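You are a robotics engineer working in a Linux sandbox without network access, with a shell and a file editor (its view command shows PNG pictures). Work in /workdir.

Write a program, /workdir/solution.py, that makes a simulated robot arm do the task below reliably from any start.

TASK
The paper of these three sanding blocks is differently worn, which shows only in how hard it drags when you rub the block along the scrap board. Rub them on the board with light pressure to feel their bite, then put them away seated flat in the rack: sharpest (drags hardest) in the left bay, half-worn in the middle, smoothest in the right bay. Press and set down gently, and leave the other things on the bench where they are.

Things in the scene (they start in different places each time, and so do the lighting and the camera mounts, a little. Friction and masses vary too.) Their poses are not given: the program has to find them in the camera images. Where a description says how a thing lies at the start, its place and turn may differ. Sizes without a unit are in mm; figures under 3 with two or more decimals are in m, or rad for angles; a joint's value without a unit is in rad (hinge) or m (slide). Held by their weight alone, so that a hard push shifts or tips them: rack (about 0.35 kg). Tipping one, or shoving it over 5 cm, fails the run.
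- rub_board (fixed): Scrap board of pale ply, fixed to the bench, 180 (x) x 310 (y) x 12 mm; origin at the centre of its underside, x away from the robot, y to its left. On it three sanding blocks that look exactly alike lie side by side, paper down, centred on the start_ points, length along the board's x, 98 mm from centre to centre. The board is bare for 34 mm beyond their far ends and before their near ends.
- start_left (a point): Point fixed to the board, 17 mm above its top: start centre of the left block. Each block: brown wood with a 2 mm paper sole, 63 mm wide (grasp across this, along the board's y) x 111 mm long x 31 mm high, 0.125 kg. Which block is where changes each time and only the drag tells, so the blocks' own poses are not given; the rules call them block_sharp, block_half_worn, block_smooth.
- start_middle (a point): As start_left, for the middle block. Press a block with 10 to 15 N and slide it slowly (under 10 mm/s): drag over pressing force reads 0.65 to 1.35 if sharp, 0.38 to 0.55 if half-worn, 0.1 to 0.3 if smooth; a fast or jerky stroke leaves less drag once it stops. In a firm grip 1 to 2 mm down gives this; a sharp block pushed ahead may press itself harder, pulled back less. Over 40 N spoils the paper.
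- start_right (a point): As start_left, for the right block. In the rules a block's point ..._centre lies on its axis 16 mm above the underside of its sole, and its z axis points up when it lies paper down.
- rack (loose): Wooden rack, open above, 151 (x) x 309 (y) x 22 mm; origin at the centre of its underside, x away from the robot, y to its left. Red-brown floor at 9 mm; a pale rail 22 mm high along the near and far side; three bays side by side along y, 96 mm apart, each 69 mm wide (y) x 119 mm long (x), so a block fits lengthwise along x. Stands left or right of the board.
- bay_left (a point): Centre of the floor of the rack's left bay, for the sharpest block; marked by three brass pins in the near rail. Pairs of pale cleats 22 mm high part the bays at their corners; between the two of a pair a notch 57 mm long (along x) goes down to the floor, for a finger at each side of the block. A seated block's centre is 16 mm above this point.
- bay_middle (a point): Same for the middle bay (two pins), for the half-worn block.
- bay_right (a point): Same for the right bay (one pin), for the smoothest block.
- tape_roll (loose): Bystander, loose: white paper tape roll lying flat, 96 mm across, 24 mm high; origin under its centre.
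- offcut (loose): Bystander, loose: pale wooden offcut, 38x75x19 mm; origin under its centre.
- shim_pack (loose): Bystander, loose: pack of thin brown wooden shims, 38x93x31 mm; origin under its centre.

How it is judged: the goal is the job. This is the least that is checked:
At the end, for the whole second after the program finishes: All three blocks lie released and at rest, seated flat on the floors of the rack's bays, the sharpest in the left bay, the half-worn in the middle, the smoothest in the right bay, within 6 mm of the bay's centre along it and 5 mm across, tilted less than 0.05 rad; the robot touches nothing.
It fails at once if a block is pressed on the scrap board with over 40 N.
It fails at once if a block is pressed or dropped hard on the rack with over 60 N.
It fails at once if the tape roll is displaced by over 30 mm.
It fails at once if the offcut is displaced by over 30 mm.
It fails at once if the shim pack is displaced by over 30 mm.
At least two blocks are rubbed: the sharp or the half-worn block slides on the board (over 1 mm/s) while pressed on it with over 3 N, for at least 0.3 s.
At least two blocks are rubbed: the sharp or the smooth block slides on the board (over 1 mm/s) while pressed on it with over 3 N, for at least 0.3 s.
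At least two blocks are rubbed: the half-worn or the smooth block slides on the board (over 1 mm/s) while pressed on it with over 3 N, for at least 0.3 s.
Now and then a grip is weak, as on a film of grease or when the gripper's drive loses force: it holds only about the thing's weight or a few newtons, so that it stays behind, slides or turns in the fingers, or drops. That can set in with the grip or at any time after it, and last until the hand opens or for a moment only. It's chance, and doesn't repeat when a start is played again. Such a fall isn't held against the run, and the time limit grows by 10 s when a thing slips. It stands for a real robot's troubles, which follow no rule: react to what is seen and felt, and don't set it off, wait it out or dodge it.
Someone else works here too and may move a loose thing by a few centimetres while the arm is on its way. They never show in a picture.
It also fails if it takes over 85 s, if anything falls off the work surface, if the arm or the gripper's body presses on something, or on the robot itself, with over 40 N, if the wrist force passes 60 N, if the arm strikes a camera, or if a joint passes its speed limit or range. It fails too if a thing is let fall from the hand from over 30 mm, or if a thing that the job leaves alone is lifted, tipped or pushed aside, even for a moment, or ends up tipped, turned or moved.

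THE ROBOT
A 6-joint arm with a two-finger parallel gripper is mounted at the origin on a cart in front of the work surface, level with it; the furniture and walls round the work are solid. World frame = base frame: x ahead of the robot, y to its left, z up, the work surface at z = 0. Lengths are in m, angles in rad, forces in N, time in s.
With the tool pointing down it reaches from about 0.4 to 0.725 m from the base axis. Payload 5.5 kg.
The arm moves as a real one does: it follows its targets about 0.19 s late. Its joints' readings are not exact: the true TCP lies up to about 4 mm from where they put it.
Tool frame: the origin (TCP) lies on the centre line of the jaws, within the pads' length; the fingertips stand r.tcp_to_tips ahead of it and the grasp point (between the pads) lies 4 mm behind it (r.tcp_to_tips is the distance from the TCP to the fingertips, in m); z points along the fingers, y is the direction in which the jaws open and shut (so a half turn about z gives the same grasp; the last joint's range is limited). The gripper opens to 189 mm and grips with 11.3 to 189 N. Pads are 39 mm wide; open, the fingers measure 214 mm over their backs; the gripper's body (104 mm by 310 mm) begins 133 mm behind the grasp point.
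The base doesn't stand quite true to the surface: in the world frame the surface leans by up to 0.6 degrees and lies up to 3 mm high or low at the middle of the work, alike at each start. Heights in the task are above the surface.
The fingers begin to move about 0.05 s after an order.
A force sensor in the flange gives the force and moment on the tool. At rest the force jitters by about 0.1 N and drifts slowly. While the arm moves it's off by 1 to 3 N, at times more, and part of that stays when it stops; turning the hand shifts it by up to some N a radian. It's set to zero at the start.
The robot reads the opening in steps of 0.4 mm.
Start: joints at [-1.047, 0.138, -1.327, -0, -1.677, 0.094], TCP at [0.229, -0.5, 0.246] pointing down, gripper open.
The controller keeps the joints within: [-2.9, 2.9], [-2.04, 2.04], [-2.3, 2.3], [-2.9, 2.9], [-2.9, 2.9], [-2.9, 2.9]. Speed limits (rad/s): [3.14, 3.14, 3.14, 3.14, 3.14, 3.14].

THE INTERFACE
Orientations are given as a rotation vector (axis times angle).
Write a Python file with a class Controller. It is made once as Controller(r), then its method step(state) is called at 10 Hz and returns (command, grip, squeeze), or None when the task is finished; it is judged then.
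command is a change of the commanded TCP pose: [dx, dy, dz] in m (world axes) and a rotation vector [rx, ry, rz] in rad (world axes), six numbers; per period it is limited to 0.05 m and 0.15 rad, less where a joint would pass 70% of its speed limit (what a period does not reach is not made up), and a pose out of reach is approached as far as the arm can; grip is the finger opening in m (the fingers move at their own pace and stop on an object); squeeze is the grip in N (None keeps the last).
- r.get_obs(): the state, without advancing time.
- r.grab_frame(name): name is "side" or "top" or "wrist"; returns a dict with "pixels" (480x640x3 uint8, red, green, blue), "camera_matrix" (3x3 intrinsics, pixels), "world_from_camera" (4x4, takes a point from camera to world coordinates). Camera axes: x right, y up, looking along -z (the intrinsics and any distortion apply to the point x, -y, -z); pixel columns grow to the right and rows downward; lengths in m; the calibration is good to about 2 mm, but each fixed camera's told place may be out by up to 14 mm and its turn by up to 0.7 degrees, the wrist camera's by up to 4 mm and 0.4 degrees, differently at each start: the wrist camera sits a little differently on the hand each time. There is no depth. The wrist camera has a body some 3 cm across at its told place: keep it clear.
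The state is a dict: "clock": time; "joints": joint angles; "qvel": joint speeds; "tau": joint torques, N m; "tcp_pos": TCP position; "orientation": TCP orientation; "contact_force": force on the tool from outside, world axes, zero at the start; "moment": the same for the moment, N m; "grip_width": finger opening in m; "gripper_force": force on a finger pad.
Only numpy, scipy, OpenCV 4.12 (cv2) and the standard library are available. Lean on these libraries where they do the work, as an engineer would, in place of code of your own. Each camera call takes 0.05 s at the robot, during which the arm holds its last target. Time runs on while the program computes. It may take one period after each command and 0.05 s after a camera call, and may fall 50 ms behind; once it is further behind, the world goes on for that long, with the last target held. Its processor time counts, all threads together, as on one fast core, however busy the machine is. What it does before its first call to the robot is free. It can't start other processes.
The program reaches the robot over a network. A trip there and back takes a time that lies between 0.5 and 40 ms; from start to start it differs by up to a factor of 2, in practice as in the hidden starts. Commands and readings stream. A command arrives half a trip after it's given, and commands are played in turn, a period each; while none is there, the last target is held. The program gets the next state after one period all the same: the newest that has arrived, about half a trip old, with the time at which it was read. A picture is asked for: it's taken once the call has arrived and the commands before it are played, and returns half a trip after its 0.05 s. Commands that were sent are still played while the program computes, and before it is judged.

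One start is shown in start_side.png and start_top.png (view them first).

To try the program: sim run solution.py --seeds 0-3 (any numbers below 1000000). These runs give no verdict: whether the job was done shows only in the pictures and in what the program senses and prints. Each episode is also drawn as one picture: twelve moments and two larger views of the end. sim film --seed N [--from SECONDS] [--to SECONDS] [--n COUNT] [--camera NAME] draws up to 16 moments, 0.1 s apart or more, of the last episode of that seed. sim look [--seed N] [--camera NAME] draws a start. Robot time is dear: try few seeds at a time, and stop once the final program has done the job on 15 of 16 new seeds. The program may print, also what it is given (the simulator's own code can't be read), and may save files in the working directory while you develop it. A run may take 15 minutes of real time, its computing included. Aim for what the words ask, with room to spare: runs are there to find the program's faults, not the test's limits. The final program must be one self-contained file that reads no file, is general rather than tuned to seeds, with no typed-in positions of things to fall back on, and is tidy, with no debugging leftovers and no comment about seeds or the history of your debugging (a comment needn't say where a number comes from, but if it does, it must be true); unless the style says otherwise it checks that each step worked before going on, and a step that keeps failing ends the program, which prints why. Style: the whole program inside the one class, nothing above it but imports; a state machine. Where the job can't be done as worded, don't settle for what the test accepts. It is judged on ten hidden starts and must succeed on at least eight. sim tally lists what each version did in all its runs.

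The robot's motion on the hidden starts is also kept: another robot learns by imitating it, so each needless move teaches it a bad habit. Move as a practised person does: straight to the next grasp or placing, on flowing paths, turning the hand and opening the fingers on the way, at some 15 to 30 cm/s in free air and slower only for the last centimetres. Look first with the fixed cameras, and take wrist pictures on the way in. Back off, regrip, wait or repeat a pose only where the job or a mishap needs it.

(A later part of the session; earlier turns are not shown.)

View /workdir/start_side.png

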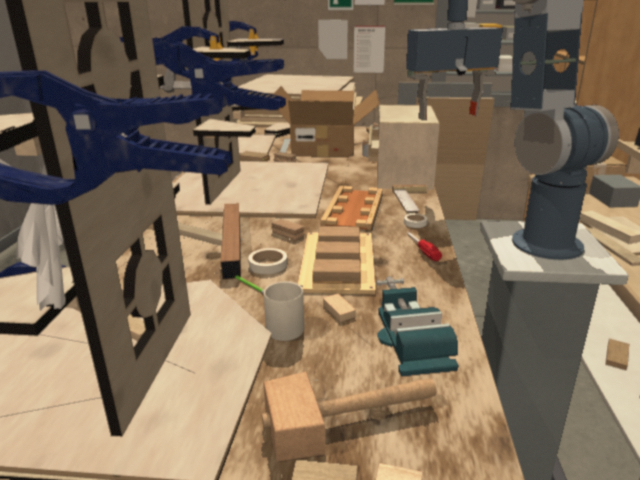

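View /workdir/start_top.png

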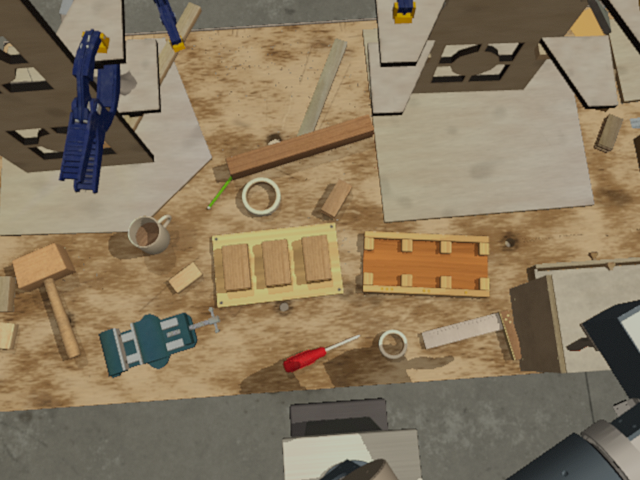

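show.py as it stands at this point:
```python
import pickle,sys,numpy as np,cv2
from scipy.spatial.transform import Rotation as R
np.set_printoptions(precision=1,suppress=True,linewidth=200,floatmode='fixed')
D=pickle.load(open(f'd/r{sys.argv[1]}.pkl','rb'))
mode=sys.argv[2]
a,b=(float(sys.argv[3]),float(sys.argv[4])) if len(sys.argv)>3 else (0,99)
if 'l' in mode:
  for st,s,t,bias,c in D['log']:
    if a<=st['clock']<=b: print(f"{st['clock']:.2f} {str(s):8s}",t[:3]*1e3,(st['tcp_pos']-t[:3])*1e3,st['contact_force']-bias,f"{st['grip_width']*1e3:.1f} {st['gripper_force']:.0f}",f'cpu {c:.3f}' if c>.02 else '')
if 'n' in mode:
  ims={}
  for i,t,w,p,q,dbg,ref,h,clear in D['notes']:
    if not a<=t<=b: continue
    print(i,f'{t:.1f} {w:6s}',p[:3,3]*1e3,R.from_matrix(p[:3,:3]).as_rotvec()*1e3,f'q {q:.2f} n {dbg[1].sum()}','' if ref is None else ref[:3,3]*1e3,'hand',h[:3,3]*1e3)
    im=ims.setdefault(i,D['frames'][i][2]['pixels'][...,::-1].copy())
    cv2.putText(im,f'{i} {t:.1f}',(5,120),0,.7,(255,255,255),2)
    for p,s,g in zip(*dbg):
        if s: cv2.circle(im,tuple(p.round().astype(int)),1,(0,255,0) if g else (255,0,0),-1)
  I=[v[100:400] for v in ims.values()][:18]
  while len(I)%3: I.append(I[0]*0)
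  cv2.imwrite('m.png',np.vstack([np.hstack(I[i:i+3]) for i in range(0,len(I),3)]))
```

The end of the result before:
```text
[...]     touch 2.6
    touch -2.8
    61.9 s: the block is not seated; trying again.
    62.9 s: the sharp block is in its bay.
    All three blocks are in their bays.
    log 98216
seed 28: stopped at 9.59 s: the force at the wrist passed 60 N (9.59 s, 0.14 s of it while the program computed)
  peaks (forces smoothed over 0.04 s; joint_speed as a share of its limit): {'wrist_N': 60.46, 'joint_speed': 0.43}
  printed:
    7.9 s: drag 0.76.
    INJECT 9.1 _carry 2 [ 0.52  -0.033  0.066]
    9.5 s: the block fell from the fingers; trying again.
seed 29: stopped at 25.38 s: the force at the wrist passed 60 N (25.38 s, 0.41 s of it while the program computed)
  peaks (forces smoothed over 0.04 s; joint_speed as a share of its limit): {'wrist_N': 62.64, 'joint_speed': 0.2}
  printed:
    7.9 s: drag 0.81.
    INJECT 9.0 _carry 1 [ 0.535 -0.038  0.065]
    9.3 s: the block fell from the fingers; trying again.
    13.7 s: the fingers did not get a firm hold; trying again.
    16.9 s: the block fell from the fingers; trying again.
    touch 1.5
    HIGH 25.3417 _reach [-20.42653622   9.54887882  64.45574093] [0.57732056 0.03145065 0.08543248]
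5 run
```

```bash
cd /workdir; sim film --seed 28 --from 9.0 --to 9.59 --n 6 --camera wrist; cp $(ls -t pics/*.png | head -1) f.png; sim film --seed 29 --from 9.5 --to 25.3 --n 15 --camera wrist; cp $(ls -t pics/*.png | head -1) g.png;  python3 show.py 98216 n 29 70; python3 show.py 98216 l 48.3 50
```

View /workdir/f.png

View /workdir/g.png

View /workdir/m.png

```text
picture: /workdir/pics/part_3_28.png
picture: /workdir/pics/part_4_29.png
17 31.0 rack   [505.9 173.5   4.5] [ -0.0   0.0 -64.7] q 0.92 n 133  hand [547.0 -54.8 120.6]
17 31.0 found  [550.2 -89.1  12.1] [ -0.3  -5.1 -84.5] q 0.95 n 80  hand [547.0 -54.8 120.6]
18 31.5 block  [549.9 -89.4  11.3] [ -0.6  -0.8 -88.9] q 0.88 n 80  hand [553.6 -69.2 110.9]
19 34.3 held   [ -1.4  -0.1 -24.5] [0.0 2.0 0.6] q 0.77 n 53 [ -0.0   0.0 -18.3] hand [546.3 -89.2  50.9]
20 35.2 held   [ -1.7  -0.0 -25.5] [0.0 3.0 0.4] q 0.96 n 53 [ -1.4   0.0 -24.5] hand [530.3  69.4 101.5]
20 35.2 rack   [506.0 174.8   4.5] [  0.8  -0.3 -66.2] q 0.98 n 129  hand [530.3  69.4 101.5]
21 35.9 held   [ -1.7   0.0 -25.4] [0.0 3.0 0.5] q 0.94 n 53 [ -1.7   0.0 -25.5] hand [511.2 172.4  89.5]
21 35.9 rack   [506.0 176.0   4.4] [  0.7  -0.2 -65.3] q 0.93 n 165  hand [511.2 172.4  89.5]
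22 39.3 seated [-0.8  0.0 -0.7] [ 0.1 61.0  1.4] q 0.87 n 69  hand [503.4 173.7  40.8]
23 40.9 block  [ 565.9 -303.8   11.6] [  0.0  -0.0 -36.8] q 0.91 n 102  hand [ 549.2 -148.1   95.8]
24 41.4 block  [ 565.5 -304.0   11.3] [  0.0   0.0 -29.3] q 0.94 n 64  hand [ 563.5 -272.8   90.7]
25 46.5 held   [ -0.1   0.1 -16.5] [-0.0 -1.1  0.8] q 0.81 n 54 [ -0.2   0.0 -17.8] hand [ 560.7 -304.1   47.7]
26 48.5 held   [ -0.6  -0.6 -17.5] [0.0 3.2 0.2] q 0.92 n 52 [ -0.1   0.0 -16.5] hand [521.1 163.4  89.5]
26 48.5 rack   [506.1 176.0   4.4] [  0.6  -0.1 -66.4] q 0.98 n 133  hand [521.1 163.4  89.5]
27 49.2 held   [ -1.0  -0.5 -18.3] [0.0 5.3 0.5] q 1.00 n 52 [ -0.6   0.0 -17.5] hand [514.2 268.3  79.3]
27 49.2 rack   [506.3 176.5   4.3] [  0.5  -0.4 -66.8] q 0.87 n 130  hand [514.2 268.3  79.3]
28 54.0 block  [ 565.4 -303.0   11.7] [ -0.0   0.0 -23.4] q 0.99 n 80  hand [ 567.3 -302.9   32.8]
29 54.8 block  [ 565.5 -303.5   11.1] [ -0.0   0.0 -29.7] q 0.95 n 80  hand [ 590.6 -306.2   94.5]
30 56.5 held   [-48.0   0.2 -28.5] [-0.0 58.4 -0.0] q 0.98 n 45 [-45.1   0.0 -25.8] hand [ 607.4 -303.5   58.7]
31 58.5 held   [-44.9   0.2 -29.4] [-0.0 -3.1 -0.3] q 0.96 n 47 [-48.0   0.0 -28.5] hand [569.2 160.7 101.7]
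31 58.5 rack   [506.2 175.7   4.2] [  0.0  -0.2 -64.6] q 0.91 n 115  hand [569.2 160.7 101.7]
32 59.2 held   [-48.4   0.2 -29.6] [-0.0 58.4 -0.2] q 1.00 n 45 [-44.9   0.0 -29.4] hand [559.5 265.9  92.1]
32 59.2 rack   [506.2 176.3   4.2] [  0.6  -0.1 -65.4] q 0.87 n 105  hand [559.5 265.9  92.1]
33 61.9 seated [ 1.1 -1.0  2.8] [ 3.2 -0.8  9.1] q 0.55 n 56  hand [558.6 267.3  39.3]
34 62.9 rack   [506.5 176.4   4.2] [  0.6  -0.2 -66.4] q 0.78 n 219  hand [514.0 271.6 121.0]
34 62.9 found  [515.8 271.1  14.4] [  1.4   9.6 -49.4] q 0.76 n 80  hand [514.0 271.6 121.0]
48.31 _carry   [520.5 184.6  88.0] [  7.7 -88.0   3.0] [ 0.0 -0.8 -0.5] 63.3 15 
48.41 _carry   [518.0 211.5  88.0] [  6.0 -87.6   1.5] [-1.4 -1.3 -1.1] 63.3 15 
48.51 _carry   [516.2 233.4  88.9] [  5.7 -81.7   0.6] [ 0.5 -3.7 -1.0] 63.3 15 cpu 0.095
48.70 _carry   [514.8 250.4  88.9] [  3.8 -52.4   0.6] [-1.0  1.6 -0.0] 63.3 15 
48.80 _carry   [513.8 262.6  88.9] [  3.5 -49.9   0.7] [-0.9 -0.9 -0.9] 63.3 15 
48.90 _carry   [513.2 269.9  81.9] [  3.3 -39.9   7.9] [-1.0  0.2 -1.0] 63.3 15 
49.00 _carry   [513.0 271.7  68.4] [  2.4 -25.8  21.2] [0.1 3.4 0.1] 63.3 15 
49.10 _seat    [513.0 271.7  61.9] [  0.7 -13.9  25.7] [1.8 0.5 1.1] 63.3 15 
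49.20 _seat    [513.7 272.2  56.9] [-0.8 -6.4 24.4] [-1.3 -1.7 -1.0] 63.3 15 cpu 0.087
49.38 _seat    [513.7 272.2  52.9] [ 2.2  0.2 16.5] [-0.6 -1.0 -1.3] 63.3 15 
49.48 _seat    [513.7 272.2  49.8] [ 1.4  0.1 14.4] [ 0.3 -0.8  0.3] 63.3 15 
49.58 _carry   [513.7 272.2  67.5] [ 1.5  0.2 -8.0] [ 3.9 -3.8  4.7] 63.3 15 
49.68 _carry   [513.7 272.2  80.0] [  1.5   0.2 -24.6] [ 4.6 -3.7  3.3] 63.3 15 
49.78 _carry   [514.4 265.3  87.5] [  0.0   6.7 -32.6] [3.7 0.7 0.5] 63.3 15 
49.88 _carry   [515.7 251.3  89.5] [ -5.6  18.0 -29.2] [-2.2 -1.6 -2.9] 63.3 15 
49.98 _carry   [517.6 230.4  89.5] [ -6.8  39.2 -16.7] [-2.4  0.4  0.6] 63.3 15
```

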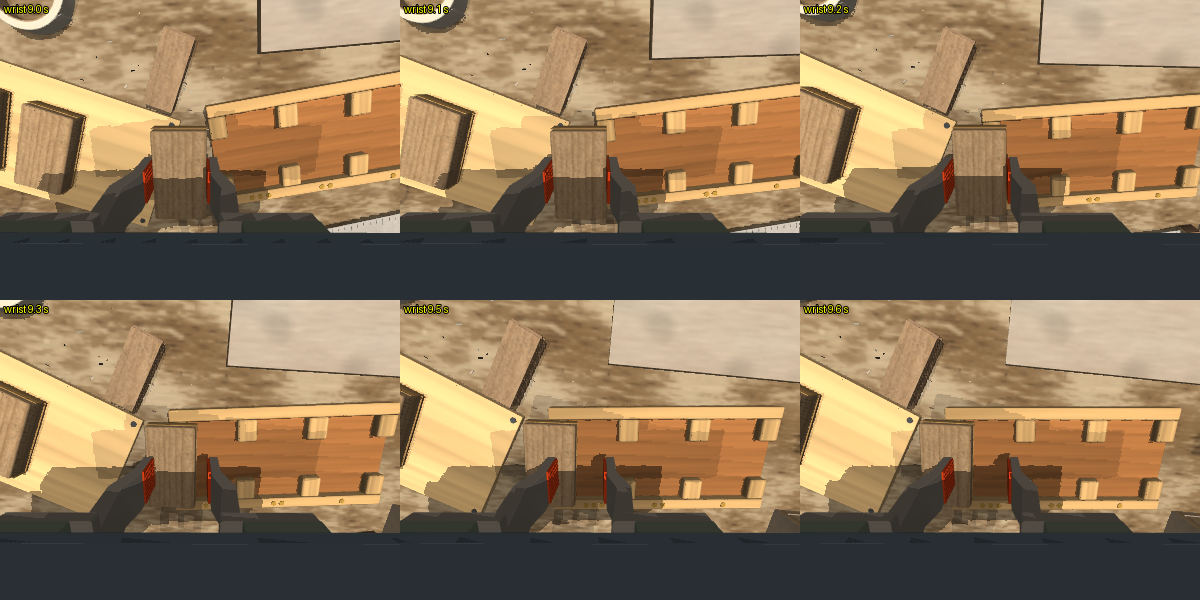

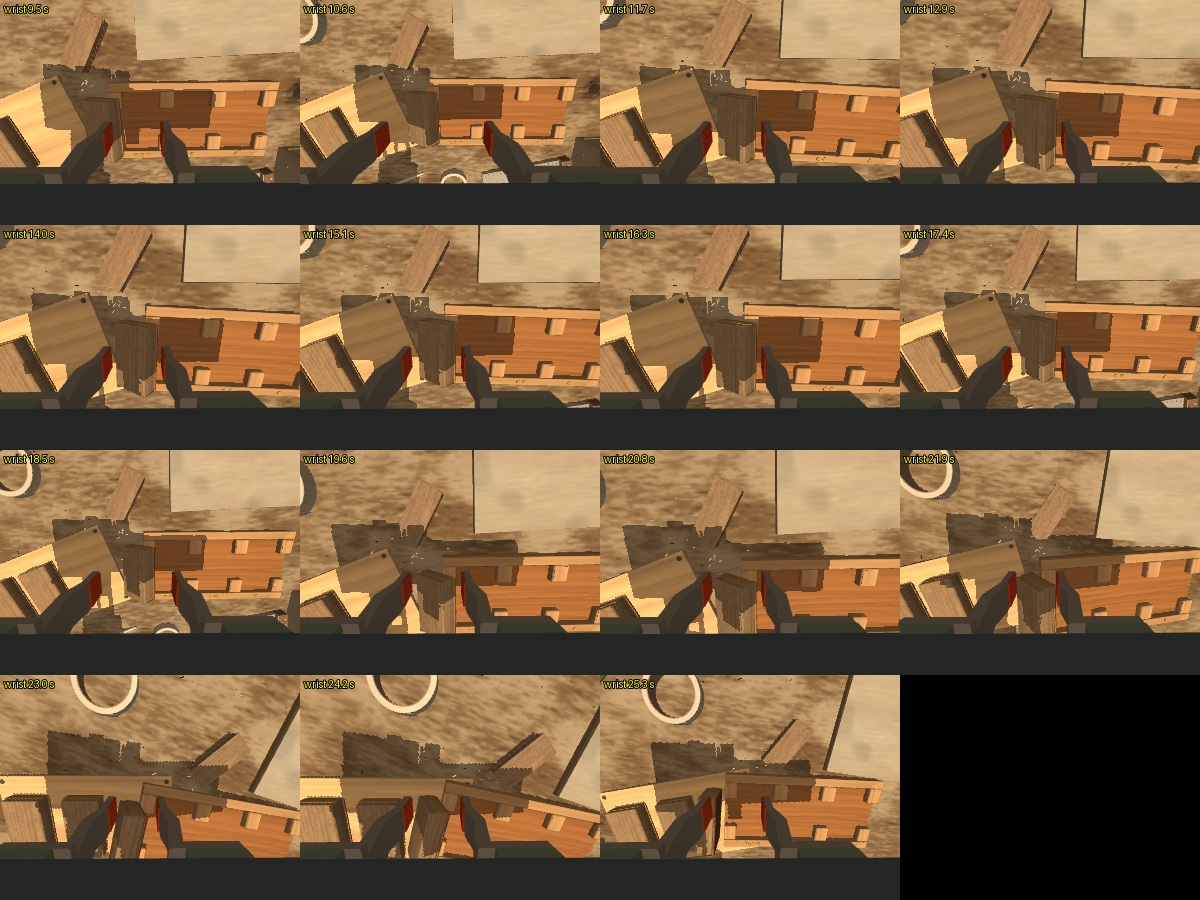

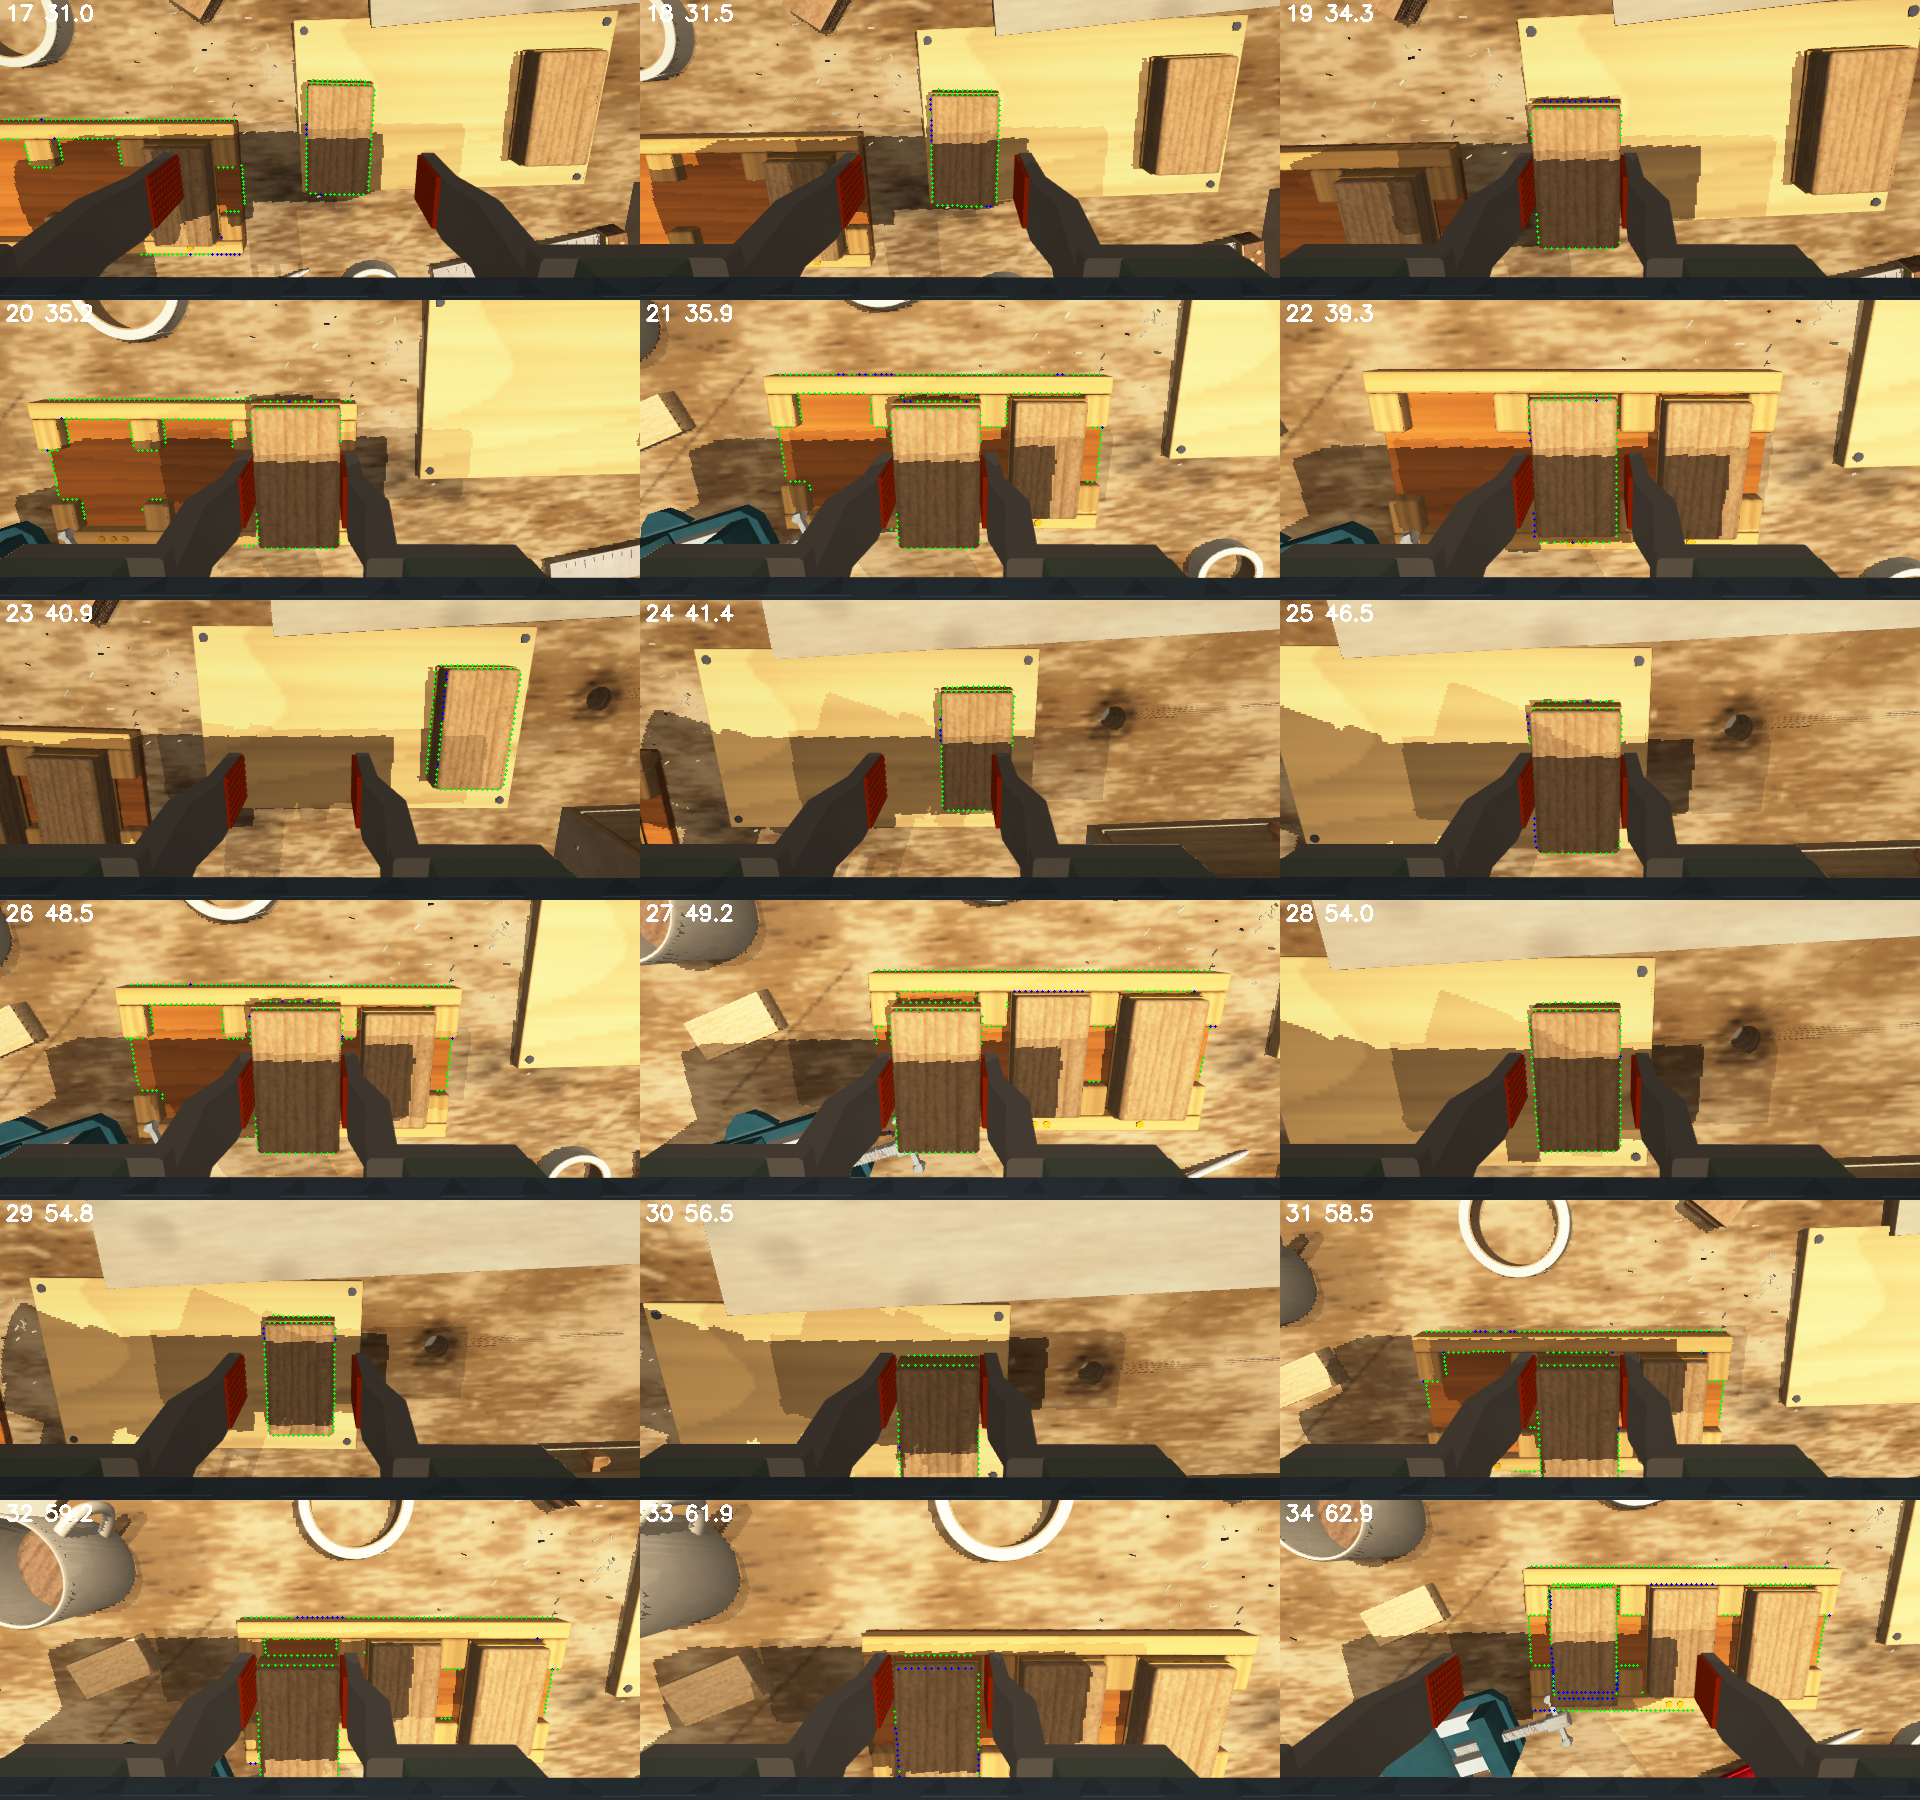

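```bash
cd /workdir; python3 -c "
import cv2,glob,os
f=max(glob.glob('pics/film_*_27.png'),key=os.path.getmtime);I=cv2.imread(f)[675:];cv2.imwrite('f.png',cv2.resize(I[100:400,0:500],None,fx=2.5,fy=2.5,interpolation=cv2.INTER_CUBIC))"; python3 show.py 98216 l 59.3 62
```

View /workdir/f.png

```text
59.41 _seat    [560.7 268.9  64.6] [-1.0  0.0 16.3] [-1.1 -2.3 -2.2] 63.3 15 
59.51 _seat    [560.7 268.9  61.3] [-1.0  0.1 14.4] [ 0.1 -2.0  0.1] 63.3 15 
59.61 _seat    [560.7 268.9  58.8] [-0.2  0.6 12.0] [ 0.6 -2.4  1.5] 63.3 15 
59.71 _seat    [560.7 268.9  56.8] [0.2 0.8 9.8] [ 2.2 -2.9  2.4] 63.3 15 
59.81 _seat    [560.7 268.9  55.0] [0.3 0.9 8.1] [ 3.3 -4.1  3.3] 63.3 15 
59.91 _seat    [560.7 268.9  53.2] [0.1 0.7 7.0] [ 3.9 -4.8  3.3] 63.3 15 
60.01 _seat    [560.7 268.9  51.4] [-0.0  0.6  6.5] [ 4.1 -5.0  3.7] 63.3 15 
60.11 _seat    [560.7 268.9  49.6] [-0.1  0.5  6.2] [ 3.0 -3.4  3.4] 63.3 15 
60.21 _seat    [560.7 268.9  47.8] [-0.2  0.2  6.1] [ 2.1 -3.7  2.7] 63.3 15 
60.31 _seat    [560.7 268.9  46.0] [-0.2 -0.0  6.0] [ 0.9 -3.0  2.8] 63.3 15 
60.41 _seat    [560.7 268.9  44.6] [-0.1 -0.2  5.5] [ 1.3 -3.0  2.8] 63.3 15 
60.51 _seat    [560.7 268.9  43.6] [-0.1 -0.3  4.8] [ 0.3 -2.3  2.1] 63.3 15 
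60.61 _seat    [560.7 268.9  42.8] [-0.0 -0.3  3.9] [ 1.2 -2.9  2.0] 63.3 15 
60.71 _seat    [560.7 268.9  42.2] [ 0.0 -0.4  3.1] [ 1.0 -3.4  3.0] 63.3 15 
60.81 _seat    [560.7 268.9  41.6] [ 0.0 -0.4  2.6] [ 1.0 -3.2  3.6] 63.3 15 
60.91 _seat    [560.7 268.9  41.0] [ 0.0 -0.4  2.4] [ 1.6 -3.0  3.4] 63.3 15 
61.01 _seat    [560.7 268.9  40.4] [ 0.1 -0.3  2.3] [ 1.1 -2.8  3.1] 63.3 15 
61.11 _seat    [560.7 268.9  39.8] [ 0.1 -0.3  2.3] [ 1.1 -2.7  2.9] 63.3 15 
61.21 _seat    [560.7 268.9  39.2] [ 0.1 -0.3  2.3] [ 0.8 -2.4  2.6] 63.3 15 
61.31 _seat    [560.7 268.9  38.6] [ 0.1 -0.3  2.3] [ 0.6 -2.0  3.2] 63.3 15 
61.41 _seat    [560.7 268.9  38.0] [ 0.1 -0.3  2.3] [ 0.6 -3.4  2.8] 63.3 15 
61.51 _release [560.7 268.9  40.1] [ 0.1 -0.3  0.0] [-0.8 -5.2 11.2] 63.3 15 
61.61 _release [560.7 268.9  40.1] [ 0.2 -0.2 -0.3] [ 0.6 -1.4  1.5] 64.1 0 
61.71 _leave   [560.7 268.9  47.1] [ 0.2 -0.2 -7.9] [ 0.4 -1.3  1.9] 69.3 0 
61.81 _leave   [560.7 268.9  61.1] [  0.2  -0.2 -21.9] [ 0.4 -2.1  1.4] 70.0 0 
61.91 _recover [560.7 268.9  81.1] [ -0.7  -0.7 -41.9] [ 2.1 -1.2  1.0] 70.0 0 cpu 0.023
```

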